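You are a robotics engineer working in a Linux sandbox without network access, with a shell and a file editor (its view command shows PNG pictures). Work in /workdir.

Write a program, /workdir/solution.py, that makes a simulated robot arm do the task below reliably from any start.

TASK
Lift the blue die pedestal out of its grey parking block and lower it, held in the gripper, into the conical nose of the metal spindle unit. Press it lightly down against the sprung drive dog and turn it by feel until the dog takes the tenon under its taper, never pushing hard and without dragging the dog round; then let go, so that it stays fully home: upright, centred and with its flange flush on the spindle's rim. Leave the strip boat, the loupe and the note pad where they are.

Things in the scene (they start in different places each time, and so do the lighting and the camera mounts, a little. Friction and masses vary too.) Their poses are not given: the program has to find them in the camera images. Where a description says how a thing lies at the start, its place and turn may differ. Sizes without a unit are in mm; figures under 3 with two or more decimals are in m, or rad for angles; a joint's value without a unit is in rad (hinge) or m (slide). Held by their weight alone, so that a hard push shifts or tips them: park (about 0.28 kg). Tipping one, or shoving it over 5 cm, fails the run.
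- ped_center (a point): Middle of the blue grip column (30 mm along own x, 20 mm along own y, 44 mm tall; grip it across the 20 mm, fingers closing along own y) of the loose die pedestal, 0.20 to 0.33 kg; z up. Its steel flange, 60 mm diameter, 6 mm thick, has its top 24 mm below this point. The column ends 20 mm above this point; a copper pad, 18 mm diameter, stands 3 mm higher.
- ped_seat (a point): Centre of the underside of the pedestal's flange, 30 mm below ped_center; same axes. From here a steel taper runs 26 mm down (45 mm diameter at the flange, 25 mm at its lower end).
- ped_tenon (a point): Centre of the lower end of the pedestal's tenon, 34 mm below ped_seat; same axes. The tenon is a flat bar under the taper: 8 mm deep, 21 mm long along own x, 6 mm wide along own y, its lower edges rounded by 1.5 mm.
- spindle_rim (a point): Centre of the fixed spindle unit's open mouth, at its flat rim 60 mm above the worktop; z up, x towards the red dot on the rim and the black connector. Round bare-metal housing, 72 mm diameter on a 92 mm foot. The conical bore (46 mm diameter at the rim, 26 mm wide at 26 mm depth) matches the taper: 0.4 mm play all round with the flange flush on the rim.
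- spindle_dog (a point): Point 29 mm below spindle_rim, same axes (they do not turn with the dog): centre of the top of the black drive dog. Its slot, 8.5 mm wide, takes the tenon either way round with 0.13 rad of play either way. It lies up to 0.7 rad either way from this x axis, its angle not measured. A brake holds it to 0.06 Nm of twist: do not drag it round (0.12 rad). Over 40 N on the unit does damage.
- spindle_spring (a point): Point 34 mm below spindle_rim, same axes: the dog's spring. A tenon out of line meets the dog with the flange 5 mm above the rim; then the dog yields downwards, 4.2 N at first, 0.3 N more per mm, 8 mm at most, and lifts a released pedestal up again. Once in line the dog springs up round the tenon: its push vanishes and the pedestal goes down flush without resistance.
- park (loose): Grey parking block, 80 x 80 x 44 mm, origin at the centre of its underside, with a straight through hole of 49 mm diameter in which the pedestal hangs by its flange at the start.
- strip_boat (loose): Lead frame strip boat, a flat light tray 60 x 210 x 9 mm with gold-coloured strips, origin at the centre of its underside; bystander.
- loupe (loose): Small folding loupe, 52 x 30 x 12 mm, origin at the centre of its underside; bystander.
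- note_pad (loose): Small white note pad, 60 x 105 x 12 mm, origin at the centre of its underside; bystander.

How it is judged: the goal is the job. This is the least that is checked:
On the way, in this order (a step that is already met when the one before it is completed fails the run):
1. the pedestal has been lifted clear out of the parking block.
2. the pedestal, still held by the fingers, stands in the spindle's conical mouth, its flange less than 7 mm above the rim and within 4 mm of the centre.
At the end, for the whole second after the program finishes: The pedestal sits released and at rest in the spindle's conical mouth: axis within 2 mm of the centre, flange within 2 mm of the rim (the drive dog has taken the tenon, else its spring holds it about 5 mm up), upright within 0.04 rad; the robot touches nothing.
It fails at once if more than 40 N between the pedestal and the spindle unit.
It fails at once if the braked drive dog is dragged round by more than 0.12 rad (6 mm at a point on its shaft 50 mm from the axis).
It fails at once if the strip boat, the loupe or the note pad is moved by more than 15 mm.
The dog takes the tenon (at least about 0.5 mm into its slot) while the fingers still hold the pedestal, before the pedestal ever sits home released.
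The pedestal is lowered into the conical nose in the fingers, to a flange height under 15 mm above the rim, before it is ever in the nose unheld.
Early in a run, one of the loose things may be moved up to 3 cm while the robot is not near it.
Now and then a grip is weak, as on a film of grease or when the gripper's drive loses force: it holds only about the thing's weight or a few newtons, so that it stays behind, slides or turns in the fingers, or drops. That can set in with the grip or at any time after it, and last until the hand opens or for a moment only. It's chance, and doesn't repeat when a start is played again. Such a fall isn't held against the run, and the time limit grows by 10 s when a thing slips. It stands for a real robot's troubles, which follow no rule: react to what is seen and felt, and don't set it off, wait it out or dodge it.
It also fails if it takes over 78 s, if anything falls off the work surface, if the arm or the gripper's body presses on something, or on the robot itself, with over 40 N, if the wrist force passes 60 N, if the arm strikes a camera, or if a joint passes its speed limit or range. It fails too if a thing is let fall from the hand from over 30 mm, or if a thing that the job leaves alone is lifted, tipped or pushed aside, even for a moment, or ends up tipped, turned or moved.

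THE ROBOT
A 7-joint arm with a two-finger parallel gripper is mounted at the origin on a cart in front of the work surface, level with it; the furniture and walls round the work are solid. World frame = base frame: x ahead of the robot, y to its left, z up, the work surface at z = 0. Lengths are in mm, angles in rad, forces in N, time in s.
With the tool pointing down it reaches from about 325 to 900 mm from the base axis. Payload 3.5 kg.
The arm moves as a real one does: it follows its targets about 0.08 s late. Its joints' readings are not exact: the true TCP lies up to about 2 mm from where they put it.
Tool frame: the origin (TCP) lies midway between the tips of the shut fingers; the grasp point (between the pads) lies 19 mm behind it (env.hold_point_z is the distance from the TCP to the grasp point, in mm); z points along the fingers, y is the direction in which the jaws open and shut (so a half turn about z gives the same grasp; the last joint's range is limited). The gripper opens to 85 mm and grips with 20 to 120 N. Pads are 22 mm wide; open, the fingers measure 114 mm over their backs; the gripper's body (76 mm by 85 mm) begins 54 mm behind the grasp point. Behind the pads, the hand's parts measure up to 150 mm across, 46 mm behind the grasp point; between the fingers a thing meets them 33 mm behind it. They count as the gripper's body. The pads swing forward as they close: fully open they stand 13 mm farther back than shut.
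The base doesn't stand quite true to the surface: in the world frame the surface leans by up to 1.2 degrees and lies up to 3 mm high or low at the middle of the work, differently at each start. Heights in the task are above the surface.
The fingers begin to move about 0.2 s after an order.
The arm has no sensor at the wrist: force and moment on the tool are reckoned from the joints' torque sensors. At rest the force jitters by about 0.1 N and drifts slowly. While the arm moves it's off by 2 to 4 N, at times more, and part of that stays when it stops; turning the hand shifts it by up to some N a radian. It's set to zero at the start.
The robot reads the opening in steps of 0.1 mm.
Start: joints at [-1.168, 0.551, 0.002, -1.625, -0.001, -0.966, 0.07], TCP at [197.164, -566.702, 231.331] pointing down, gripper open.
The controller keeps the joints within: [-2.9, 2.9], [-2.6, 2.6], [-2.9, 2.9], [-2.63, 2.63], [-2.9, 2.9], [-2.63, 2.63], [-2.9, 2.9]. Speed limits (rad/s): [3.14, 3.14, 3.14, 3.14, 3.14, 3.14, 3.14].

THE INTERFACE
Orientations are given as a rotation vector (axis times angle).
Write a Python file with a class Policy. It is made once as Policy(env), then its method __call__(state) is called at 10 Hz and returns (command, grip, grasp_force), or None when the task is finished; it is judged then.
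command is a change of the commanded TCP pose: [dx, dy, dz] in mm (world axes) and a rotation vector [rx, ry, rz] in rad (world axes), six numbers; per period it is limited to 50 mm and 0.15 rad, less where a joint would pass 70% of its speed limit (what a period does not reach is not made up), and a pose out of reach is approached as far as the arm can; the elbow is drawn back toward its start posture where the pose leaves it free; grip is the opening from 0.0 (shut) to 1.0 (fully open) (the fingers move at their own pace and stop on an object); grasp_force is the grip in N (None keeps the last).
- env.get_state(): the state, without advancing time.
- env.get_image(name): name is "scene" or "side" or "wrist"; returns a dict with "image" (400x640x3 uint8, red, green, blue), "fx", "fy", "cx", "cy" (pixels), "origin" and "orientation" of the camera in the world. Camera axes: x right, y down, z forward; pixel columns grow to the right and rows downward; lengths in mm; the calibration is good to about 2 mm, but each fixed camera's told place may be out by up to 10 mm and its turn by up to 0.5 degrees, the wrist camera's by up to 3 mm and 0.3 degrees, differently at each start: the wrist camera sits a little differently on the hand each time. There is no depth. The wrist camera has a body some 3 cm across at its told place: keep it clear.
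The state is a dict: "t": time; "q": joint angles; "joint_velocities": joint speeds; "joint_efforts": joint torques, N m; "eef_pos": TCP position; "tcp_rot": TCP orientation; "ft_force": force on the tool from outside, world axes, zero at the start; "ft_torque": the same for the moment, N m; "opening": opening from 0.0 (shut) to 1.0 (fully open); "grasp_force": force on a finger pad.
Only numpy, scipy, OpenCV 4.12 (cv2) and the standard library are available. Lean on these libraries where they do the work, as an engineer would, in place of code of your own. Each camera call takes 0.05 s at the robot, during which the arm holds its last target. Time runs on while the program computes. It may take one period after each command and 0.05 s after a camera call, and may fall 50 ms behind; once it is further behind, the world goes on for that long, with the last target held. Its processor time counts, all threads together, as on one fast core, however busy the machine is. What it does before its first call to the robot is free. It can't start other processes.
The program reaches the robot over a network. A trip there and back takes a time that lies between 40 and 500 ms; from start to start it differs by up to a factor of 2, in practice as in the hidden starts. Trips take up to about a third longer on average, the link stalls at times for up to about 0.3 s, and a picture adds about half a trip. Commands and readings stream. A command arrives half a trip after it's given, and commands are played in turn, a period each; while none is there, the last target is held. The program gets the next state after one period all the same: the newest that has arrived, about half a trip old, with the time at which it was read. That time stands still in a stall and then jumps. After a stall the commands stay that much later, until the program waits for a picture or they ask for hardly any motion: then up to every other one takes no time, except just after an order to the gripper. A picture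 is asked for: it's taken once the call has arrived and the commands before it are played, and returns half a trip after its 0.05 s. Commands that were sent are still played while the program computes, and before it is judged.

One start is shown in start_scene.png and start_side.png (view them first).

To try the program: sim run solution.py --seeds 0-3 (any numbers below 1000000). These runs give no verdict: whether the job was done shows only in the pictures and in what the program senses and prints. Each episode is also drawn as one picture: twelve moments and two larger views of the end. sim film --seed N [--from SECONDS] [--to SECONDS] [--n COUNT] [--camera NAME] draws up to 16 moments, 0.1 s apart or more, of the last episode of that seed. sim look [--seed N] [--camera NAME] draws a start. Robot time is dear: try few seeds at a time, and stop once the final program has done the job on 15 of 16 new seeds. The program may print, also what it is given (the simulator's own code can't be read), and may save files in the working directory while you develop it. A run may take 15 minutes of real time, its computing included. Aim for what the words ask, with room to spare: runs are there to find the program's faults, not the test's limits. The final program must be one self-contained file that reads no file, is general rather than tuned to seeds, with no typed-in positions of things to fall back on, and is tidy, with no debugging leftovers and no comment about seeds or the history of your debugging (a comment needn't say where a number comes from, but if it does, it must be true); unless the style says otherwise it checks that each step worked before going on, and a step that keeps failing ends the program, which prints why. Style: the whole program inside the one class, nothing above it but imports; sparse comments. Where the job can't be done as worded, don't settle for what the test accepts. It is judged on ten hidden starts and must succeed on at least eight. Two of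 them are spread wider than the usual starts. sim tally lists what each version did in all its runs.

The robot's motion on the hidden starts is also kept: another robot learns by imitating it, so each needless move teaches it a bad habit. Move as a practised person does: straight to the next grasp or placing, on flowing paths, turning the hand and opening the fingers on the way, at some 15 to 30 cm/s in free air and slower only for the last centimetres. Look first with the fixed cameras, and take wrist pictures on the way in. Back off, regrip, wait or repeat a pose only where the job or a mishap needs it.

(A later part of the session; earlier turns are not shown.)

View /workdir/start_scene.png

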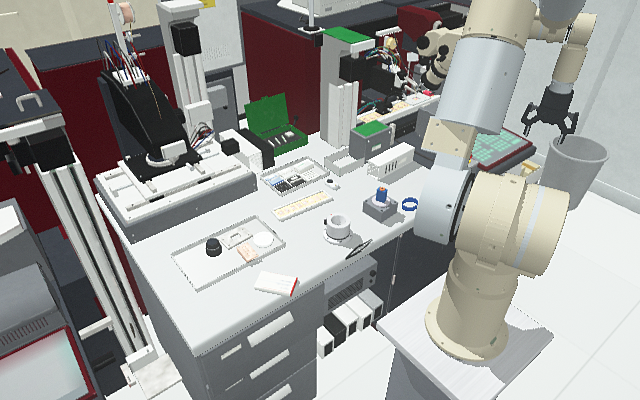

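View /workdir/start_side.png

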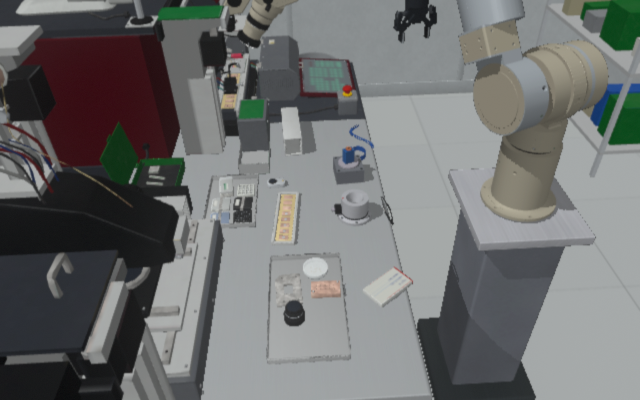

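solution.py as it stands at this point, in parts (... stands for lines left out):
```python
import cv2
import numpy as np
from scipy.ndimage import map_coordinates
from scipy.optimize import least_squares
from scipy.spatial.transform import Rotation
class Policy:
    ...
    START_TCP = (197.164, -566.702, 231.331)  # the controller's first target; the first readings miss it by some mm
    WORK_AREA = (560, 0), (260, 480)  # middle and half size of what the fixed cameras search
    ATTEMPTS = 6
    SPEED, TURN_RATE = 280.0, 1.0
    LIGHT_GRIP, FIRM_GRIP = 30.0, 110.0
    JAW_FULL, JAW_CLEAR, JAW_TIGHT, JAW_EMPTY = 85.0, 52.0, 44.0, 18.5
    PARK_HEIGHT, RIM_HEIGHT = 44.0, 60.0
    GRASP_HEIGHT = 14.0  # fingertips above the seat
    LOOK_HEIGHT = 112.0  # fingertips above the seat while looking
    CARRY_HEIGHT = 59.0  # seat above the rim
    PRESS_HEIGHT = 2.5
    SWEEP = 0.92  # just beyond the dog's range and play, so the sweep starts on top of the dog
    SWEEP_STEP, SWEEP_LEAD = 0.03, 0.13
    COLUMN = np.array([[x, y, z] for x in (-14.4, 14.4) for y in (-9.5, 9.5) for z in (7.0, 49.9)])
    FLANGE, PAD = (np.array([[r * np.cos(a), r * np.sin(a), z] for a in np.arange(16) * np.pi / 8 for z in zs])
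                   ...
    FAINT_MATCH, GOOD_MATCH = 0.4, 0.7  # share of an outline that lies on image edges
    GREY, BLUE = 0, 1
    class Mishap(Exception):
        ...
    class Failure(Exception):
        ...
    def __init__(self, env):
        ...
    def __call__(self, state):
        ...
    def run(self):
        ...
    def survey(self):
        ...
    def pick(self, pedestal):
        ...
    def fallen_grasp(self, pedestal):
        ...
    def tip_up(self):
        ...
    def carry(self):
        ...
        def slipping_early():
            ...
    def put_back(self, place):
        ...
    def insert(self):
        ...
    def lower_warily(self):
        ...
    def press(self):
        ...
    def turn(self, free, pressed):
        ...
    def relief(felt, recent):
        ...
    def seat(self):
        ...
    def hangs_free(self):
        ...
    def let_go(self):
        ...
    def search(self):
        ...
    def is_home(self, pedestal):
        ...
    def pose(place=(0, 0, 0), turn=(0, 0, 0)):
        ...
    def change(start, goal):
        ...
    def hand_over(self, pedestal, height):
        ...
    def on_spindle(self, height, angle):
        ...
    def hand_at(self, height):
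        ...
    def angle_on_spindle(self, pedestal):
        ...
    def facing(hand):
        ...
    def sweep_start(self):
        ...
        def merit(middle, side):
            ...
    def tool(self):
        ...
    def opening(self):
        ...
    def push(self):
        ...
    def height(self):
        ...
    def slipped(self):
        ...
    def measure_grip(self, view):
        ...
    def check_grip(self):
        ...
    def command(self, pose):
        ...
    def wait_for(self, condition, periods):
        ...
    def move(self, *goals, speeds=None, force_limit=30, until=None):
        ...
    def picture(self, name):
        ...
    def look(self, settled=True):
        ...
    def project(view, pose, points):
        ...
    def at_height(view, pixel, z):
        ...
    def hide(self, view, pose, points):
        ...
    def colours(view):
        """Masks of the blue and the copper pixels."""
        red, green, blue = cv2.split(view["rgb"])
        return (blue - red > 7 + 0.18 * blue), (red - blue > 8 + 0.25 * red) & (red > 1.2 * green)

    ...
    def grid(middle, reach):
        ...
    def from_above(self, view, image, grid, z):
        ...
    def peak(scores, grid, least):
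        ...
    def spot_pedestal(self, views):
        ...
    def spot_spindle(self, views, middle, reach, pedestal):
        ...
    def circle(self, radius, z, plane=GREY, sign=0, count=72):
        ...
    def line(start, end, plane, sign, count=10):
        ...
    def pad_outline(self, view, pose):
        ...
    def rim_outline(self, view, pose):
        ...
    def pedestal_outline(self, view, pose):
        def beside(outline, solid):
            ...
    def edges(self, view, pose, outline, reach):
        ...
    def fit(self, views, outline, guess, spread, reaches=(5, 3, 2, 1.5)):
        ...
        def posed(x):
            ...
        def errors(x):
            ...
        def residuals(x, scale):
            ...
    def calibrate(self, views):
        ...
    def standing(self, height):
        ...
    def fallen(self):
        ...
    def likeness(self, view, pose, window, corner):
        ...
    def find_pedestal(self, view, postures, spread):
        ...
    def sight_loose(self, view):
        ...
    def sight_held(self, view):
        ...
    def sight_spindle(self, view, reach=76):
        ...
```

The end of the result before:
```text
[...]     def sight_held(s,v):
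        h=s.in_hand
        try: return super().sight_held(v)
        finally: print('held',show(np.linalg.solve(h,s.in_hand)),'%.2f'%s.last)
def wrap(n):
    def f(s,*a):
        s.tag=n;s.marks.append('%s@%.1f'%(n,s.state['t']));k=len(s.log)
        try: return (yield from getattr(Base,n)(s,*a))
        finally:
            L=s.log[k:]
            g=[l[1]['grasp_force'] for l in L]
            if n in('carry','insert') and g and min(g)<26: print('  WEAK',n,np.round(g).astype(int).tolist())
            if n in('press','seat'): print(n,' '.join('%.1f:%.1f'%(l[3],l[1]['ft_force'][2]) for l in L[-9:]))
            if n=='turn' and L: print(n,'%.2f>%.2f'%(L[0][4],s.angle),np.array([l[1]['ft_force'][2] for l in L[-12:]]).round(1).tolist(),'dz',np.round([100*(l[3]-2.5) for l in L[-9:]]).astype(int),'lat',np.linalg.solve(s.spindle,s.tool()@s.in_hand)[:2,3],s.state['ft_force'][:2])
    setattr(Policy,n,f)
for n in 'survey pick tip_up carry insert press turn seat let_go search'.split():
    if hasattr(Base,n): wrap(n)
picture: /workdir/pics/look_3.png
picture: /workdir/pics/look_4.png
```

```bash
cd /workdir && cat probe3.py; echo ----; cat co2.py; echo ---; cat co.py; ls d old | head -100
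```

```text
import numpy as np, pickle, time, os, sys
import cv2
from scipy.spatial.transform import Rotation as Rot
exec(open('/workdir/c.py').read().split("if __name__")[0])
exec(open('/workdir/vis.py').read())
v=V()
class C: peds=peds
exec("def findped"+open('/workdir/t.py').read().split("def findped")[1].split("if __name__")[0])
def down(y): return Rot.from_euler('z',y)*Rot.from_euler('x',np.pi)
class Policy:
    def __init__(s, env):
        s.env=env; s.g=s.run(); s.log=[]; s.pics=[]; s.gr=1.; s.tag=''
    def __call__(s,st):
        s.st=st
        if hasattr(s,'p'): s.log.append((st,s.p.copy(),s.R.as_rotvec(),s.tag))
        r=next(s.g,None)
        if r is None:
            pickle.dump(dict(pics=s.pics,log=s.log,P=s.P,S=s.S),open(f'd/q{int(s.P[0,3])}.pkl','wb'))
        return r
    def step(s,q,Q):
        c=np.r_[q-s.p,(Q*s.R.inv()).as_rotvec()];s.p=np.array(q,float);s.R=Q
        return c,s.gr,60.
    def move(s,p,R,T):
        n=int(T*10);p0=s.p;R0=s.R;w=(R*R0.inv()).as_rotvec()
        for i in range(1,n+1):
            u=i/n;u=u*u*(3-2*u)
            yield s.step(p0+(np.array(p)-p0)*u,Rot.from_rotvec(w*u)*R0)
    def wait(s,n):
        for i in range(n): yield np.zeros(6),s.gr,60.
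    def pic(s):
        yield from s.wait(3)
        s.pics.append((s.env.get_image('wrist'),s.env.get_state()))
    def push(s,d,n,lim):
        yield from s.wait(4)
        f0=s.st['ft_force'];d=np.array(d,float);p0=s.p
        for i in range(n):
            if (s.st['ft_force']-f0)@d/np.linalg.norm(d)<-lim or np.linalg.norm(s.st['ft_force']-f0)>14: break
            yield s.step(s.p+d,s.R)
    def run(s):
        s.p=np.array([197.164, -566.702, 231.331]);s.R=down(-1.236)
        cs=[s.env.get_image(n) for n in('scene','side')]
        yield from s.pic()
        P=np.mean([p for c in cs for a,b,p in peds(c) if p[0]<800 and b>5],0)
        m=0
        for c in cs:
            a,b=ringmap(c,60,(23,36));e,=ringmap(c,5,(46,));m=m+cv2.dilate(a+b+e,np.ones((9,9)))
        i=np.unravel_index(m.argmax(),m.shape);S=np.array([X[i],Y[i],60])
        M=(P+S)/2
        yield from s.move([M[0],M[1],200],down(0),2.5);yield from s.pic()
        for B,z,y,T in ((S,130,0,1),(S,130,1.3,1.5),(S,130,-1.3,3),(S,85,-1.3,.6),(S,85,1.3,3),(S,130,0,1.5),(P,135,0,1.2),(P,135,1.3,1.5),(P,135,-1.3,3),(P,135,0,1.5)):
            yield from s.move([B[0],B[1],z],down(y),T);yield from s.pic()
        def sp(c):
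            a,b=ringmap(c,60,(23,36));m=np.where(np.hypot(X-S[0],Y-S[1])<40,a+b,0);k=np.unravel_index(m.argmax(),m.shape)
            return v.fit([v.mkview(c)],v.spindle,v.pose([X[k],Y[k],60]),[5,5,4,.012,.012,.3],(5,3,2,1.5))[0]
        def pe(c):
            w=v.mkview(c);return v.fit([w],v.pedestal,findped(w,c),[5,5,4,.012,.012,.3],(5,3,2,1.5))[0]
        s.S=sp(s.pics[3][0]);s.S[:3,3]=(s.S[:3,3]+sp(s.pics[4][0])[:3,3])/2
        s.P=pe(s.pics[-1][0]);s.P[:3,3]=(pe(s.pics[-2][0])[:3,3]+pe(s.pics[-3][0])[:3,3])/2
        yaw=np.arctan2(s.P[1,0],s.P[0,0]);p=s.P[:3,3];q=s.S[:3,3];print(p,q,yaw)
        s.tag='grasp';s.gr=.55
        yield from s.move(p+[0,0,16],down(yaw),1.2);yield from s.pic()
        s.gr=0;yield from s.wait(10);yield from s.pic()
        s.tag='lift'
        yield from s.move(p+[0,0,16+75],down(yaw),1.);yield from s.pic()
        yield from s.move(q+[0,0,16+60],down(-1.1),1.6);yield from s.pic()
        yield from s.move(q+[0,0,16+12],down(-1.1),1.);yield from s.pic()
        s.tag='down';yield from s.push([0,0,-.3],45,3.5);yield from s.pic()
        p0=s.p
        for d in ([1,0,0],[-1,0,0],[0,1,0],[0,-1,0]):
            s.tag=str(d);yield from s.push(np.array(d)*.2,30,5);yield from s.wait(4)
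            s.tag='back';yield from s.move(p0,s.R,.5)
        s.tag='sweep';yield from s.wait(5);f=[s.st['ft_force'][2]]*3;f0=f[0]
        for i in range(110):
            yield s.step(s.p,Rot.from_rotvec([0,0,.02])*s.R);f.append(s.st['ft_force'][2])
            if np.mean(f[-2:])<f0-3.2: break
        s.tag='stop';yield from s.wait(4);yield from s.pic()
        s.tag='seat';yield from s.push([0,0,-.2],35,7);yield from s.pic()
        s.tag='open';s.gr=.55;yield from s.wait(8);yield from s.pic()
        yield from s.move(s.p+[0,0,60],s.R,.8);yield from s.pic()
----
from co import *
tr=pickle.load(open('truth0.pkl','rb'));grid=p.grid((590,0),(320,450))
steps=np.arange(-26,27)*2.;off=steps[:,None]+1j*steps+1e-9
def ring(v,z,r,eps,arc=None):
    g=cv2.GaussianBlur(p.from_above(v,np.log(v['rgb'].mean(2)+20),grid,z),(0,0),.8)
    sl=cv2.Sobel(g,-1,0,1)+1j*cv2.Sobel(g,-1,1,0);ed=sl**2/(abs(sl)**2+eps**2)
    w=np.exp(-((abs(off)-r)/1.5)**2/2);eye=v['pose'][:2,3]-[520,0];c=(off/abs(off)/((eye[0]+1j*eye[1])/np.hypot(*eye))).real
    if arc=='front': w=w*(c>-.1)
    if arc=='side': w=w*(abs(c)<.3)
    k=w/w.sum()*(off/abs(off))**2
    return sum(cv2.filter2D(f(ed).astype(np.float32),-1,f(k),borderType=cv2.BORDER_CONSTANT) for f in(np.real,np.imag))
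specs=[(60,23,None),(60,36,None),(5,46,None),(5,46,'front'),(8,36,'front'),(12,36,'front'),(35,36,'side')]
data=[]
for f,cs in allfixed():
    vs=views(cs);P,S=tr[f]
    if '29114' in f: S=p.at_height(vs[1],np.array([355,161]),60)
    data.append((f,P,S,{eps:np.array([[ring(v,z,r,eps,a) for z,r,a in specs] for v in vs],np.float16) for eps in(.03,.08)}))
for eps in(.03,.08):
  for w in([1,1,1,0,0,0,0],[1,1,0,1,0,0,0],[1,1,0,1,1,0,0],[1,1,0,1,0,1,0],[1,1,0,0,1,0,0],[1,1,0,1,1,0,.5],[1,1,0,.5,1,0,0]):
    M=[]
    for f,P,S,F in data:
        t=np.mean([cv2.dilate(np.tensordot(w,x.astype(np.float32),1).astype(np.float32),np.ones((13,13),np.uint8)) for x in F[eps]],0)/sum(w)
        dS=np.linalg.norm(grid[...,:2]-S[:2],axis=2);dP=np.linalg.norm(grid[...,:2]-P[:2],axis=2)
        M.append((t[dS<25].max(),t[(dS>45)&(dP>80)&(dP<450)].max()))
    M=np.array(M);m=M[:,0]-M[:,1];print(eps,w,np.sort(m)[:5],np.median(m).round(2),'true min',np.sort(M[:,0])[:3],'false max',M[:,1].max().round(2))
print(np.sort([np.linalg.norm((P-S)[:2]) for f,P,S,F in data]).round())
print(np.array([S for f,P,S,F in data]).min(0),np.array([S for f,P,S,F in data]).max(0),np.array([P for f,P,S,F in data]).min(0),np.array([P for f,P,S,F in data]).max(0))
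---
from rep import *
import sys
def allfixed():
    for f in sorted(glob.glob('d/s*.pkl')): d=pickle.load(open(f,'rb'));yield f,[d['scene'],d['side']]
    for f in sorted(glob.glob('d/r*.pkl')+glob.glob('old/r*')): d=pickle.load(open(f,'rb'));yield f,[x[1] for x in d['pics'][1:3]]
e=E();p=Policy(e)
def views(cs):
    o=[]
    for c in cs: e.c=c;o.append(p.picture(''))
    return o
if __name__=='__main__':
  T=[];out={}
  for f,cs in allfixed():
    vs=views(cs);P=p.spot_pedestal(vs);S=p.spot_spindle(vs,(590,0),(320,450));out[f]=(P,S)
    im=cs[1]['image'][...,::-1].copy()
    for X,c in((P,(0,255,0)),(S,(0,0,255))):
        if X is not None: cv2.circle(im,tuple(p.project(vs[1],np.eye(4),X).astype(int)),3,c,-1)
    im=im[120:280,240:420].copy();cv2.putText(im,f[2:-4],(0,12),0,.4,(0,0,255));T.append(im)
  T+=[T[0]*0]*(-len(T)%10);cv2.imwrite('w.png',np.vstack([np.hstack(T[i:i+10]) for i in range(0,len(T),10)]))
  pickle.dump(out,open('truth0.pkl','wb'))
d:
p0.pkl
p1.pkl
p2.pkl
p3.pkl
q513.pkl
q530.pkl
q626.pkl
r25241.pkl
r25830.pkl
r25933.pkl
r26771.pkl
r26922.pkl
r28415.pkl
s0_300.pkl
s1_478.pkl
s2_728.pkl
s3_440.pkl
s4_440.pkl
s5_775.pkl
s6_571.pkl
s7_33.pkl
s_24968.pkl
s_25291.pkl
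s_25664.pkl
s_25735.pkl
s_25832.pkl
s_26030.pkl
s_26122.pkl
s_26139.pkl
s_26235.pkl
s_26239.pkl
s_26475.pkl
s_26483.pkl
s_26814.pkl
s_27184.pkl
s_27351.pkl
s_27531.pkl
s_27585.pkl
s_27796.pkl
s_27922.pkl
s_28022.pkl
s_28147.pkl
s_28228.pkl
s_28391.pkl
s_28537.pkl
s_28591.pkl
s_28860.pkl
s_28968.pkl
s_29017.pkl
s_29145.pkl
s_29291.pkl
s_29315.pkl
s_29920.pkl

old:
r23448.pkl
r24747.pkl
r25766.pkl
r26346.pkl
r26566.pkl
r26583.pkl
r26770.pkl
r26883.pkl
r27138.pkl
r27298.pkl
r27564.pkl
r27770.pkl
r27856.pkl
r28089.pkl
r28164.pkl
r28368.pkl
r28417.pkl
r28461.pkl
r29114.pkl
r30121.pkl
r447_-13.pkl
r477_60.pkl
r490_51.pkl
r496_103.pkl
r503_-207.pkl
r507_94.pkl
r517_-179.pkl
```

```bash
cd /workdir && cat rep.py; cat > snap.py <<'E'
import pickle
class Policy:
    def __init__(s,env): s.env=env
    def __call__(s,st):
        d={n:s.env.get_image(n) for n in('scene','side')}
        k='%d'%(abs(d['scene']['origin'][0])*100)
        pickle.dump(d,open(f'/workdir/d/s_{k}.pkl','wb'));print(k)
E
sim run snap.py --seeds 214 | head -5
```

```text
import pickle,glob,numpy as np,time,cv2,os
from solution import Policy
from scipy.spatial.transform import Rotation
np.set_printoptions(precision=2,suppress=True,linewidth=180)
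sh=lambda T:'%s %s'%(T[:3,3],Rotation.from_matrix(T[:3,:3]).as_euler('xyz')*100)
class E:
    def get_image(s,n): return s.c
    def get_state(s): return s.s
def load(f):
    d=pickle.load(open(f,'rb'));e=E();p=Policy(e);p.target=np.eye(4);W=[x for x in d['pics'] if x[0]=='wrist']
    def at(i): e.c,e.s=W[i][1:];p.state=e.s
    at(0);a=p.picture('wrist');p.mount=np.linalg.solve(p.tool(),a['pose']);at(1);b=p.look();p.calibrate([a,b])
    return d,p,at,W
def overlay(p,v,T,o,box,z=3):
    im=(255*(v['rgb']/255)**.7).astype(np.uint8)[...,::-1].copy()
    im=cv2.resize(im,None,fx=z,fy=z,interpolation=cv2.INTER_CUBIC)
    for u in p.project(v,T,o[:,:3]): cv2.circle(im,tuple(((u+.5)*z).astype(int)),1,(0,0,255),-1)
    for u in p.edges(v,T,o,1.5)[1]: cv2.circle(im,tuple(((u+.5)*z).astype(int)),1,(0,255,0),-1)
    x,y,w,h=box;return im[y*z:(y+h)*z,x*z:(x+w)*z]
if __name__=='__main__':
  r=[]
  for f in sorted(glob.glob('d/r*.pkl')):
    d,p,at,W=load(f);i=len(W)-2;at(i);v=p.look();p.in_hand=np.linalg.inv(p.hand_over(np.eye(4),14))
    T,m=p.fit([v],p.pedestal_outline,v['tool']@p.in_hand,[2,.5,3,.005,.02,.01]);print(f,sh(np.linalg.solve(v['tool']@p.in_hand,T)),m,'tool vs spindle',sh(np.linalg.solve(d['spindle'],v['tool'])))
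    r.append(overlay(p,v,T,p.pedestal_outline(v,T),(210,185,120,150),4))
  cv2.imwrite('w.png',np.vstack([np.hstack(r[:4]),np.hstack(r[3:7])]))
seed 214: ran (2.0 s)
  peaks (forces smoothed over 0.04 s; joint_speed as a share of its limit): {'wrist_N': 0.14, 'joint_speed': 0.0}
  printed:
    28268
1 run
```

```bash
cd /workdir && cat > co3.py <<'E'
from co import *
def maps(vs):
    grid=p.grid(*p.WORK_AREA);sc=[]
    for view in vs:
        blue=p.colours(view)[0]
        column=np.mean([p.from_above(view,blue,grid,z) for z in(58,68,78)],0)
        pad=np.clip(p.from_above(view,-view['planes'][1],grid,97)/40,0,1)
        sc.append(cv2.blur(column*(.2+pad),(3,3)))
    return grid,sc
if __name__=='__main__':
  R=[]
  for f,cs in allfixed():
    vs=views(cs);grid,sc=maps(vs);P=p.spot_pedestal(vs);S=p.spot_spindle(vs,*p.WORK_AREA,P)
    D=[cv2.dilate(s,np.ones((13,13),np.uint8)) for s in sc];t=np.mean(D,0)
    d=np.linalg.norm(grid[...,:2]-P[:2],axis=2);i=t.argmax();j=np.where(d>60,t,0).argmax()
    print(f,P[:2].round(),None if S is None else S[:2].round(),'best',np.array([x.flat[i] for x in D]),'2nd',np.array([x.flat[j] for x in D]),grid.reshape(-1,3)[j,:2])
    if '28268' in f:
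        o=[]
        for c,v in zip(cs,vs):
            im=c['image'][...,::-1].copy();im2=im.copy();b,k=p.colours(v);im2[b]=(255,0,0);im2[k]=(0,128,255)
            for X,col in((P,(0,255,0)),(S,(0,0,255))):
                cv2.circle(im,tuple(p.project(v,np.eye(4),X).astype(int)),5,col,1)
            o.append(np.hstack([im,im2]))
        cv2.imwrite('w.png',np.vstack(o))
E
python co3.py
```

View /workdir/w.png

```text
d/s0_300.pkl [494. -76.] [491.  71.] best [1.2 1.2] 2nd [1.2  0.32] [ 770. -444.]
d/s1_478.pkl [ 525. -156.] [547.  28.] best [1.2 1.2] 2nd [0.61 0.09] [ 806. -478.]
d/s2_728.pkl [504. -58.] [521.  84.] best [1.2 1.2] 2nd [1.19 0.19] [ 794. -458.]
d/s3_440.pkl [436. 165.] [ 481. -105.] best [1.2 1.2] 2nd [1.2  0.28] [ 782. -450.]
d/s4_440.pkl [625.  44.] [633. -87.] best [1.2 1.2] 2nd [1.14 0.18] [ 800. -456.]
d/s5_775.pkl [482.  11.] [ 511. -208.] best [1.2 1.2] 2nd [0.2  0.27] [ 792. -480.]
d/s6_571.pkl [ 499. -184.] [442.  -7.] best [1.2 1.2] 2nd [0.33 0.28] [ 800. -480.]
d/s7_33.pkl [511. 103.] [ 521. -200.] best [1.2 1.2] 2nd [1.19 0.03] [ 806. -460.]
d/s_24968.pkl [570.  82.] [ 460. -137.] best [1.2 1.2] 2nd [1.11 0.24] [ 806. -464.]
d/s_25291.pkl [ 524. -160.] [549. 125.] best [1.2 1.2] 2nd [1.2 0. ] [ 800. -460.]
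d/s_25664.pkl [480. -21.] [ 524. -178.] best [1.2 1.2] 2nd [0.2 0.2] [ 792. -450.]
d/s_25735.pkl [415. 173.] [ 570. -163.] best [1.2 1.2] 2nd [0.2  0.24] [ 784. -472.]
d/s_25832.pkl [452.  70.] [518. -99.] best [1.2 1.2] 2nd [0.2 0.2] [ 786. -446.]
d/s_26030.pkl [ 439. -126.] [529. -21.] best [1.2 1.2] 2nd [1.2  0.19] [ 796. -450.]
d/s_26122.pkl [ 454. -156.] [452.  -7.] best [1.2 1.2] 2nd [1.05 0.08] [ 806. -468.]
d/s_26139.pkl [508. -31.] [ 546. -185.] best [1.2 1.2] 2nd [0.87 0.2 ] [ 806. -452.]
d/s_26235.pkl [ 410. -132.] [459.  56.] best [1.2 1.2] 2nd [1.2 0.2] [ 790. -480.]
d/s_26239.pkl [450.  41.] [ 518. -149.] best [1.2 1.2] 2nd [1.2 0. ] [ 798. -462.]
d/s_26475.pkl [ 499. -153.] [472.  36.] best [1.2 1.2] 2nd [0.65 0.  ] [ 806. -444.]
d/s_26483.pkl [512.  66.] [ 446. -220.] best [1.2 1.2] 2nd [1.2 0.2] [ 790. -480.]
d/s_26814.pkl [ 552. -142.] [437. 106.] best [1.2 1.2] 2nd [1.07 0.2 ] [ 806. -468.]
d/s_27184.pkl [ 566. -141.] [510. -31.] best [1.2 1.2] 2nd [1.2  0.27] [ 786. -478.]
d/s_27351.pkl [ 472. -142.] [458. 107.] best [1.2 1.2] 2nd [1.2 0.2] [ 796. -462.]
d/s_27531.pkl [507.  68.] [ 557. -205.] best [1.2 1.2] 2nd [1.2 0. ] [ 780. -446.]
d/s_27585.pkl [450.  36.] [ 545. -122.] best [1.2 1.2] 2nd [1.2  0.12] [ 784. -480.]
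d/s_27796.pkl [433.  89.] [ 450. -212.] best [1.2 1.2] 2nd [1.2  0.23] [ 792. -480.]
d/s_27922.pkl [ 529. -134.] [547.  71.] best [1.2 1.2] 2nd [0.18 0.15] [ 372. -194.]
d/s_28022.pkl [ 571. -215.] [503. -53.] best [1.2 1.2] 2nd [0.2  0.19] [ 792. -444.]
d/s_28147.pkl [456. -40.] [552.  99.] best [1.2 1.2] 2nd [0.2 0.2] [ 790. -480.]
d/s_28228.pkl [ 565. -171.] [532.  51.] best [1.2 1.2] 2nd [1.19 0.13] [ 804. -456.]
d/s_28268.pkl [488.   7.] [ 539. -191.] best [1.2  0.24] 2nd [1.2  0.14] [ 790. -442.]
d/s_28391.pkl [481. -72.] [506. 116.] best [1.2 1.2] 2nd [1.2  0.24] [ 786. -472.]
d/s_28537.pkl [ 510. -335.] [622. -22.] best [1.2 1.2] 2nd [1.17 0.15] [ 802. -448.]
d/s_28591.pkl [534.  -5.] [ 492. -188.] best [1.2 1.2] 2nd [0.2 0.2] [ 796. -480.]
d/s_28860.pkl [ 520. -150.] [475.  41.] best [1.2  1.18] 2nd [0.54 0.05] [ 778. -434.]
d/s_28968.pkl [534.  13.] [ 543. -191.] best [1.2 1.2] 2nd [1.2  0.26] [ 790. -480.]
d/s_29017.pkl [615.  76.] [ 467. -228.] best [1.2 1.2] 2nd [0.85 0.2 ] [ 806. -458.]
d/s_29145.pkl [464.  83.] [ 448. -236.] best [1.2 1.2] 2nd [1.18 0.11] [ 800. -470.]
d/s_29291.pkl [449.  58.] [ 546. -115.] best [1.2 1.2] 2nd [1.2  0.26] [ 786. -460.]
d/s_29315.pkl [ 425. -116.] [453.  56.] best [1.2 1.2] 2nd [1.2 0.2] [ 800. -480.]
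d/s_29920.pkl [468. -12.] [ 540. -200.] best [1.2 1.2] 2nd [0.2 0.2] [ 790. -446.]
d/r25241.pkl [456. -32.] [ 557. -161.] best [1.2 1.2] 2nd [1.2 0.2] [ 788. -432.]
d/r25830.pkl [439. 181.] [ 545. -119.] best [1.2 1.2] 2nd [1.18 0.18] [ 806. -476.]
d/r25933.pkl [452.  55.] [ 530. -165.] best [1.2 1.2] 2nd [0.98 0.  ] [ 806. -438.]
d/r26771.pkl [430.  81.] [488. -39.] best [1.2 1.2] 2nd [0.15 0.26] [ 784. -468.]
d/r26922.pkl [502. 110.] [ 470. -220.] best [1.2 1.2] 2nd [0.46 0.  ] [558.  86.]
d/r28415.pkl [550.  96.] [ 469. -217.] best [1.2 1.2] 2nd [1.2  0.25] [ 806. -474.]
old/r23448.pkl [493.  -7.] [ 566. -143.] best [1.2 1.2] 2nd [1.1  0.03] [ 806. -432.]
old/r24747.pkl [530.  78.] [ 555. -156.] best [1.2 1.2] 2nd [0.89 0.  ] [ 806. -428.]
old/r25766.pkl [544.   3.] [ 540. -142.] best [1.2 1.2] 2nd [0.2  0.28] [ 786. -468.]
old/r26346.pkl [ 478. -133.] [452.  64.] best [1.2 1.2] 2nd [1.2  0.21] [ 794. -450.]
old/r26566.pkl [477. 103.] [ 454. -240.] best [1.2 1.2] 2nd [1.2  0.12] [ 780. -460.]
old/r26583.pkl [493.  24.] [ 424. -139.] best [1.2 1.2] 2nd [1.2 0.2] [ 794. -480.]
old/r26770.pkl [485. -47.] [ 507. -211.] best [1.2 1.2] 2nd [0.4 0. ] [ 806. -458.]
old/r26883.pkl [ 428. -145.] [634. 105.] best [1.2 1.2] 2nd [1.2  0.05] [ 804. -474.]
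old/r27138.pkl [ 482. -152.] [465. 126.] best [1.2 1.2] 2nd [0.18 0.2 ] [ 796. -468.]
old/r27298.pkl [526.  27.] [ 518. -151.] best [1.2 1.2] 2nd [1.18 0.01] [ 788. -444.]
old/r27564.pkl [530.  66.] [548. -61.] best [1.2 1.2] 2nd [0.17 0.32] [ 410. -198.]
old/r27770.pkl [536.   5.] [ 470. -232.] best [1.2 1.2] 2nd [1.16 0.13] [ 796. -480.]
old/r27856.pkl [459.  99.] [ 480. -149.] best [1.2 1.2] 2nd [0.2 0.2] [ 784. -480.]
old/r28089.pkl [417. 144.] [ 582. -164.] best [1.2 1.2] 2nd [1.2 0.2] [ 800. -480.]
old/r28164.pkl [412. 152.] [629. -92.] best [1.2 1.2] 2nd [0.96 0.16] [ 806. -450.]
old/r28368.pkl [ 486. -187.] [537. 107.] best [1.2 1.2] 2nd [1.09 0.  ] [ 776. -418.]
old/r28417.pkl [ 482. -178.] [434.  79.] best [1.18 1.2 ] 2nd [0.2  0.13] [ 790. -472.]
old/r28461.pkl [482.  90.] [458. -78.] best [1.2 1.2] 2nd [0.2 0.2] [ 784. -480.]
old/r29114.pkl [418. 146.] [ 462. -134.] best [1.2 1.2] 2nd [0.2 0.2] [ 798. -480.]
old/r30121.pkl [ 496. -341.] [543.  39.] best [1.2 1.2] 2nd [0.2 0.2] [ 792. -462.]
old/r447_-13.pkl [ 499. -184.] [442.  -7.] best [1.2 1.2] 2nd [0.3  0.24] [ 800. -458.]
old/r477_60.pkl [ 447. -122.] [481.  63.] best [1.2 1.2] 2nd [1.2 0. ] [ 798. -480.]
old/r490_51.pkl [494. -76.] [491.  71.] best [1.2 1.2] 2nd [1.2  0.33] [ 770. -444.]
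old/r496_103.pkl [541. -92.] [493.  99.] best [1.2 1.2] 2nd [1.17 0.09] [ 798. -480.]
old/r503_-207.pkl [482.  11.] [ 511. -208.] best [1.2 1.2] 2nd [0.2  0.26] [ 796. -480.]
old/r507_94.pkl [517. -69.] [512.  93.] best [1.15 1.2 ] 2nd [0.2 0.2] [ 788. -436.]
old/r517_-179.pkl [543. -41.] [ 519. -171.] best [1.2 1.2] 2nd [0.98 0.  ] [ 798. -430.]
```

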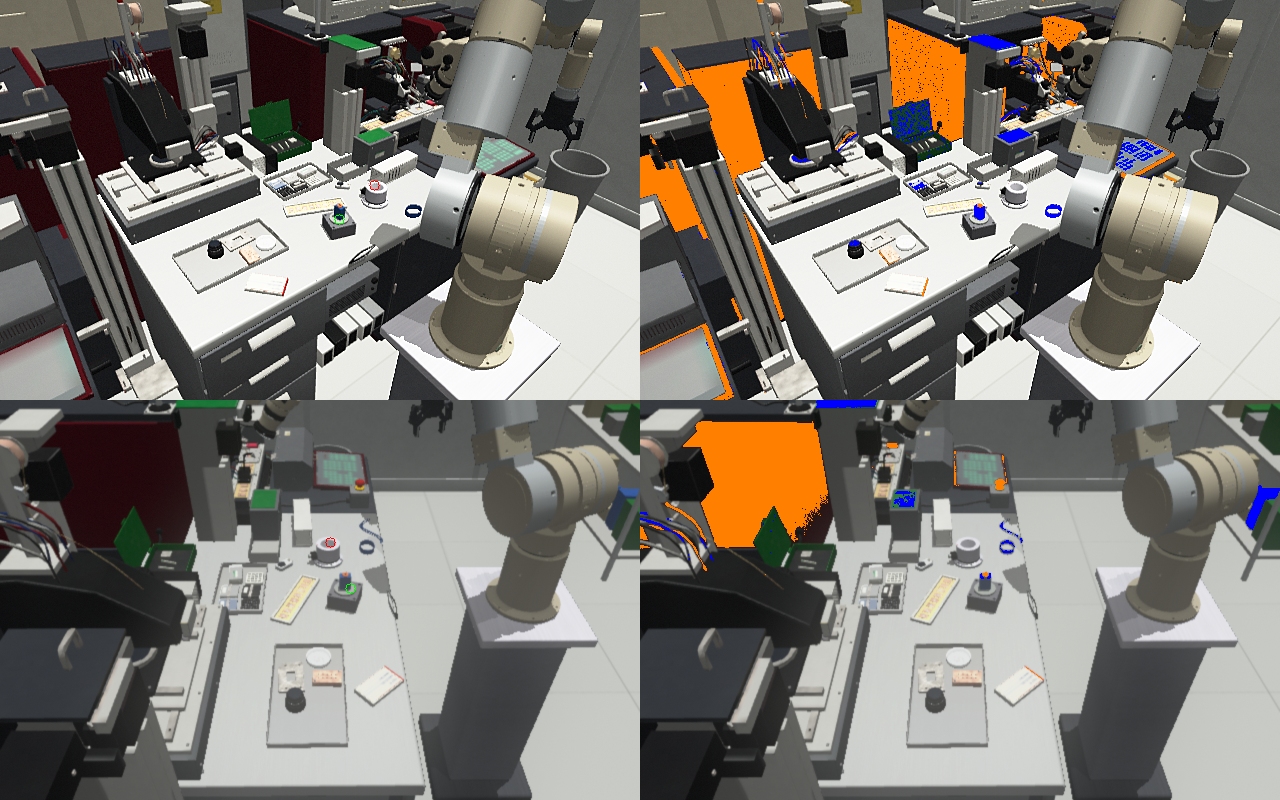

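```bash
cd /workdir && cat > co4.py <<'E'
from co import *
grid=p.grid(*p.WORK_AREA)
data=[]
for f,cs in allfixed():
    vs=views(cs);P=p.spot_pedestal(vs);data.append((f,vs,P))
def var(name):
    def blue(v):
        r,g,b=cv2.split(v['rgb'])
        if name=='old': return (b-r>7+.18*b)
        if name=='hue': return (b-r>7+.18*b)&(b>g)
        if name=='hue2': return (b-r>7+.18*b)&(b>1.1*g)
        if name=='soft': return np.clip((b-r)/(7+.18*b),0,1)**2*(b>g)
        if name=='soft2': return np.clip((b-np.maximum(r,g))/(4+.1*b),0,1)**2
        if name=='soft3': return np.clip((b-r)/(7+.18*b),0,1)**2*(b>1.05*g)
    return blue
for name in('old','hue','hue2','soft','soft2','soft3'):
    M=[]
    for f,vs,P in data:
        sc=[]
        for view in vs:
            b=var(name)(view)
            column=np.mean([p.from_above(view,b,grid,z) for z in(58,68,78)],0)
            pad=np.clip(p.from_above(view,-view['planes'][1],grid,97)/40,0,1)
            sc.append(cv2.blur(column*(.2+pad),(3,3)))
        D=[cv2.dilate(s,np.ones((13,13),np.uint8)) for s in sc];t=np.mean(D,0)
        d=np.linalg.norm(grid[...,:2]-P[:2],axis=2);Q=p.peak(sc,grid,0)
        M.append((t[d<20].max(),t[d>90].max(),np.linalg.norm((Q-P)[:2]),max(x[d>90].max() for x in D)))
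    M=np.array(M);print(name,'true',np.sort(M[:,0])[:3],'false',np.sort(M[:,1])[-3:],'moved',np.sort(M[:,2])[-3:],'single false',np.sort(M[:,3])[-3:])
# colour of the column in every fixed view
R=[]
for f,vs,P in data:
    for v in vs:
        u=p.project(v,np.eye(4),P+[0,0,26]).astype(int);w=v['rgb'][u[1]-10:u[1]+10,u[0]-10:u[0]+10].reshape(-1,3)
        k=np.argsort(w[:,0]-w[:,2])[:80];R.append(np.median(w[k],0))
R=np.array(R);o=np.argsort(R[:,2]/R[:,1]);print(R[o[:8]].round(),R[o[-3:]].round())
E
python co4.py
```

```text
old true [0.72 1.17 1.19] false [0.74 0.76 0.76] moved [0. 0. 0.] single false [1.2 1.2 1.2]
hue true [0.72 1.17 1.19] false [0.19 0.21 0.24] moved [0. 0. 0.] single false [0.28 0.39 0.43]
hue2 true [0.72 1.17 1.19] false [0.19 0.21 0.24] moved [0. 0. 0.] single false [0.28 0.39 0.43]
soft true [1.04 1.19 1.19] false [0.29 0.38 0.41] moved [0.98 5.4  6.14] single false [0.46 0.52 0.83]
soft2 true [1.19 1.2  1.2 ] false [0.49 0.57 0.58] moved [4.4  5.02 8.05] single false [0.79 0.8  1.13]
soft3 true [1.04 1.19 1.19] false [0.29 0.38 0.41] moved [0.98 5.4  6.14] single false [0.46 0.52 0.83]
[[ 69.  76.  89.]
 [ 77.  86. 107.]
 [ 79.  89. 112.]
 [ 64.  71.  91.]
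 [ 57.  66.  85.]
 [ 79.  90. 116.]
 [ 51.  59.  76.]
 [ 53.  60.  77.]] [[ 18.  43.  90.]
 [ 24.  54. 114.]
 [ 15.  37.  81.]]
```

```bash
cd /workdir && cat > co5.py <<'E'
from co import *
F=[np.percentile(c['image'].mean(2),1) for f,cs in allfixed() for c in cs]
print('fixed black',np.sort(F).round()[::-1][:20],np.median(F))
W=[]
for f in sorted(glob.glob('d/r*.pkl')+glob.glob('old/r*')):
    d=pickle.load(open(f,'rb'));w=[x[1] for x in d['pics'] if x[0]=='wrist']
    W.append(np.percentile(w[1]['image'].mean(2),1))
print('wrist black',np.sort(W).round()[::-1])
d=pickle.load(open('d/s_28268.pkl','rb'));print([np.percentile(c['image'].mean(2),[1,50,99]) for c in d.values()])
d=pickle.load(open('d/s_28228.pkl','rb'));print([np.percentile(c['image'].mean(2),[1,50,99]) for c in d.values()])
E
python co5.py
```

```text
fixed black [29. 28. 27. 26. 24. 23. 23. 22. 21. 21. 21. 20. 19. 19. 19. 19. 19. 19. 18. 18.] 12.666666666666666
wrist black [13. 11. 10.  8.  7.  7.  6.  6.  6.  6.  6.  6.  5.  5.  5.  5.  4.  4.  4.  4.  3.  3.  3.  2.  2.  2.  2.  2.  1.  1.  1.  1.  0.]
[array([  7.33,  95.67, 253.67]), array([ 15.67,  91.33, 226.  ])]
[array([ 10., 130., 253.]), array([  9., 111., 198.])]
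```

```bash
cd /workdir && python - <<'E'
s=open('solution.py').read()
a="        return (blue - red > 7 + 0.18 * blue), (red - blue > 8 + 0.25 * red) & (red > 1.2 * green)\n"
b="        return (blue - red > 7 + 0.18 * blue) & (blue > green), (red - blue > 8 + 0.25 * red) & (red > 1.2 * green)\n"
assert s.count(a)==1
open('solution.py','w').write(s.replace(a,b))
E
awk 'length>120' solution.py; sim run solution.py --seeds 214 2>&1 | grep -v drawn; sim run solution.py --seeds 300-307 2>&1 | grep -v drawn
```

```text
seed 214: ran (19.32 s, 0.23 s of it while the program computed)
  peaks (forces smoothed over 0.04 s; joint_speed as a share of its limit): {'wrist_N': 8.52, 'joint_speed': 0.18}
  printed:
    The pedestal is home.
1 run
seed 300: ran (17.08 s, 0.24 s of it while the program computed)
  peaks (forces smoothed over 0.04 s; joint_speed as a share of its limit): {'wrist_N': 11.19, 'joint_speed': 0.22}
  printed:
    The pedestal is home.
seed 301: ran (20.72 s, 0.46 s of it while the program computed)
  peaks (forces smoothed over 0.04 s; joint_speed as a share of its limit): {'wrist_N': 8.74, 'joint_speed': 0.28}
  printed:
    The pedestal is home.
seed 302: ran (16.72 s, 0.25 s of it while the program computed)
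  peaks (forces smoothed over 0.04 s; joint_speed as a share of its limit): {'wrist_N': 10.09, 'joint_speed': 0.3}
  printed:
    The pedestal is home.
seed 303: ran (19.58 s, 0.23 s of it while the program computed)
  peaks (forces smoothed over 0.04 s; joint_speed as a share of its limit): {'wrist_N': 8.09, 'joint_speed': 0.16}
  printed:
    The pedestal is home.
seed 304: ran (17.17 s, 0.23 s of it while the program computed)
  peaks (forces smoothed over 0.04 s; joint_speed as a share of its limit): {'wrist_N': 10.11, 'joint_speed': 0.23}
  printed:
    The pedestal is home.
seed 305: ran (17.48 s, 0.22 s of it while the program computed)
  peaks (forces smoothed over 0.04 s; joint_speed as a share of its limit): {'wrist_N': 11.25, 'joint_speed': 0.29}
  printed:
    The pedestal is home.
seed 306: ran (23.64 s, 0.22 s of it while the program computed)
  peaks (forces smoothed over 0.04 s; joint_speed as a share of its limit): {'wrist_N': 8.28, 'joint_speed': 0.36}
  printed:
    The pedestal is home.
seed 307: ran (23.2 s, 0.23 s of it while the program computed)
  peaks (forces smoothed over 0.04 s; joint_speed as a share of its limit): {'wrist_N': 8.71, 'joint_speed': 0.33}
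  printed:
    Mishap: the grip is weak
    The pedestal is home.
8 run
```

```bash
cd /workdir && sim run solution.py --seeds 308-315 2>&1; sim tally | tail -25; ls pics | grep -E '_(301|307|306)\.'
```

```text
seed 308: ran (19.24 s, 0.23 s of it while the program computed)
  peaks (forces smoothed over 0.04 s; joint_speed as a share of its limit): {'wrist_N': 11.92, 'joint_speed': 0.24}
  printed:
    The pedestal is home.
seed 309: ran (21.54 s, 0.72 s of it while the program computed)
  peaks (forces smoothed over 0.04 s; joint_speed as a share of its limit): {'wrist_N': 10.87, 'joint_speed': 0.32}
  printed:
    The pedestal is home.
seed 310: ran (18.03 s, 0.23 s of it while the program computed)
  peaks (forces smoothed over 0.04 s; joint_speed as a share of its limit): {'wrist_N': 7.88, 'joint_speed': 0.27}
  printed:
    The pedestal is home.
seed 311: ran (17.12 s, 0.25 s of it while the program computed)
  peaks (forces smoothed over 0.04 s; joint_speed as a share of its limit): {'wrist_N': 13.44, 'joint_speed': 0.17}
  printed:
    The pedestal is home.
seed 312: ran (19.67 s, 0.47 s of it while the program computed)
  peaks (forces smoothed over 0.04 s; joint_speed as a share of its limit): {'wrist_N': 10.68, 'joint_speed': 0.35}
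  printed:
    The pedestal is home.
seed 313: ran (18.17 s, 0.24 s of it while the program computed)
  peaks (forces smoothed over 0.04 s; joint_speed as a share of its limit): {'wrist_N': 14.77, 'joint_speed': 0.35}
  printed:
    The pedestal is home.
seed 314: ran (23.13 s, 0.25 s of it while the program computed)
  peaks (forces smoothed over 0.04 s; joint_speed as a share of its limit): {'wrist_N': 13.07, 'joint_speed': 0.16}
  printed:
    Mishap: the grip is weak
    The pedestal is home.
seed 315: ran (21.07 s, 0.23 s of it while the program computed)
  peaks (forces smoothed over 0.04 s; joint_speed as a share of its limit): {'wrist_N': 8.56, 'joint_speed': 0.33}
  printed:
    The pedestal is home.
seed 308 drawn, picture: /workdir/pics/film_132_308.png
seed 309 drawn, picture: /workdir/pics/film_132_309.png
seed 310 drawn, picture: /workdir/pics/film_132_310.png
seed 311 drawn, picture: /workdir/pics/film_132_311.png
seed 312 drawn, picture: /workdir/pics/film_132_312.png
seed 313 drawn, picture: /workdir/pics/film_132_313.png
seed 314 drawn, picture: /workdir/pics/film_132_314.png
seed 315 drawn, picture: /workdir/pics/film_132_315.png
8 run
versions 1-2: 12 runs
version 3, probe3.py: 3 runs, on seeds 3-5; peak wrist force 15 N, highest fall 0 mm, largest shift of a thing to be left alone 0 mm
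version 4, dev.py: 4 runs, on seeds 0-3; peak wrist force 7 N, highest fall 0 mm, largest shift of a thing to be left alone 0 mm
version 5, dev.py: 4 runs, on seeds 0-3; peak wrist force 7 N, highest fall 0 mm, largest shift of a thing to be left alone 0 mm
version 6, dev.py: 9 runs, on seeds 2,6-13; peak wrist force 62 N, highest fall 0 mm, largest shift of a thing to be left alone 0 mm
version 7, dev.py: 2 runs, on seeds 8-9; peak wrist force 61 N, highest fall 0 mm, largest shift of a thing to be left alone 0 mm
version 8, drop.py: 10 runs, on seeds 20-25; peak wrist force 60 N, highest fall 704 mm, largest shift of a thing to be left alone 4 mm
version 9, probe.py: 32 runs, on seeds 100-131; peak wrist force 0 N, highest fall 0 mm, largest shift of a thing to be left alone 0 mm
version 10, dev.py: 18 runs, on seeds 30-47; peak wrist force 16 N, highest fall 0 mm, largest shift of a thing to be left alone 0 mm
version 11, sag.py: 4 runs, on seeds 30-33; peak wrist force 19 N, highest fall 0 mm, largest shift of a thing to be left alone 0 mm
version 12, solution.py: 16 runs, on seeds 200-215; peak wrist force 16 N, highest fall 0 mm, largest shift of a thing to be left alone 0 mm
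version 13, snap.py: 1 runs, on seeds 214; peak wrist force 0 N, highest fall 0 mm, largest shift of a thing to be left alone 0 mm
version 14, solution.py as it stands: 17 runs, on seeds 214,300-315; peak wrist force 15 N, highest fall 0 mm, largest shift of a thing to be left alone 0 mm
film_124_301.png
film_124_306.png
film_124_307.png
```

View /workdir/pics/film_132_314.png

View /workdir/pics/film_132_309.png

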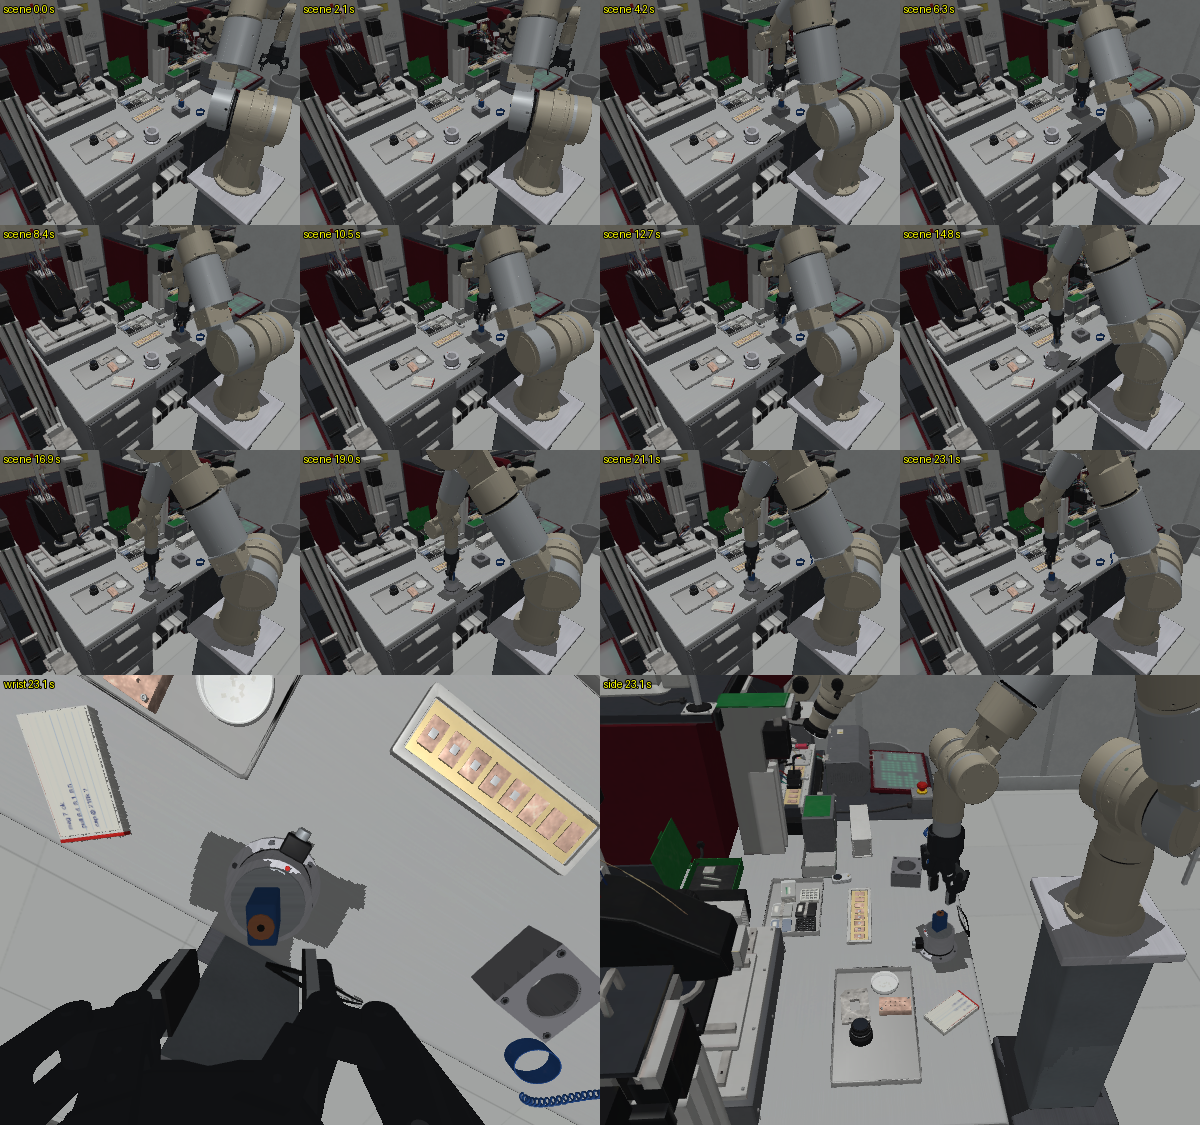

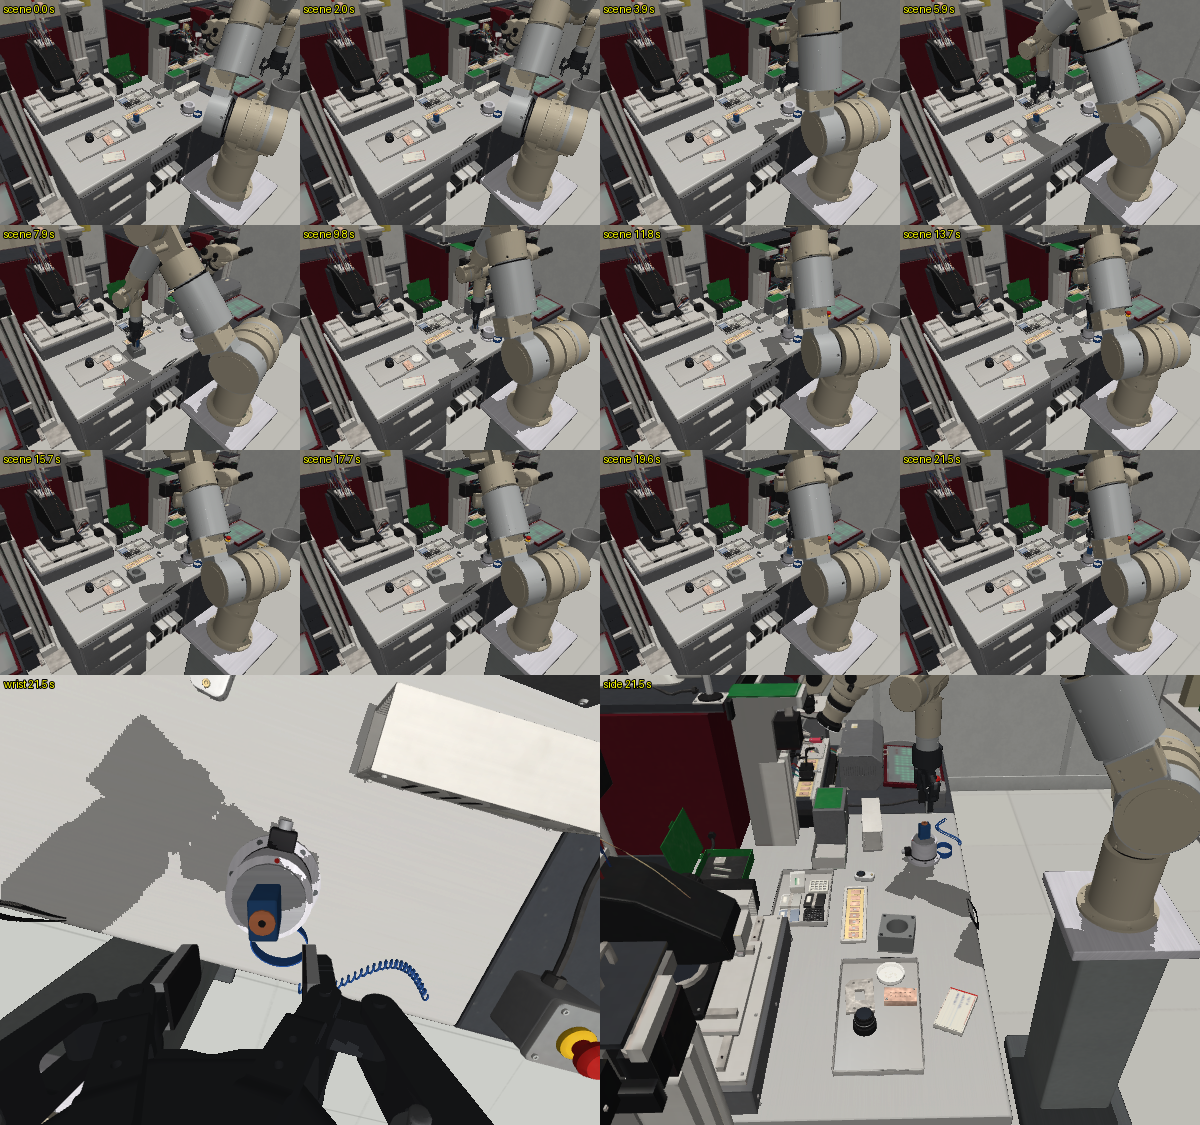

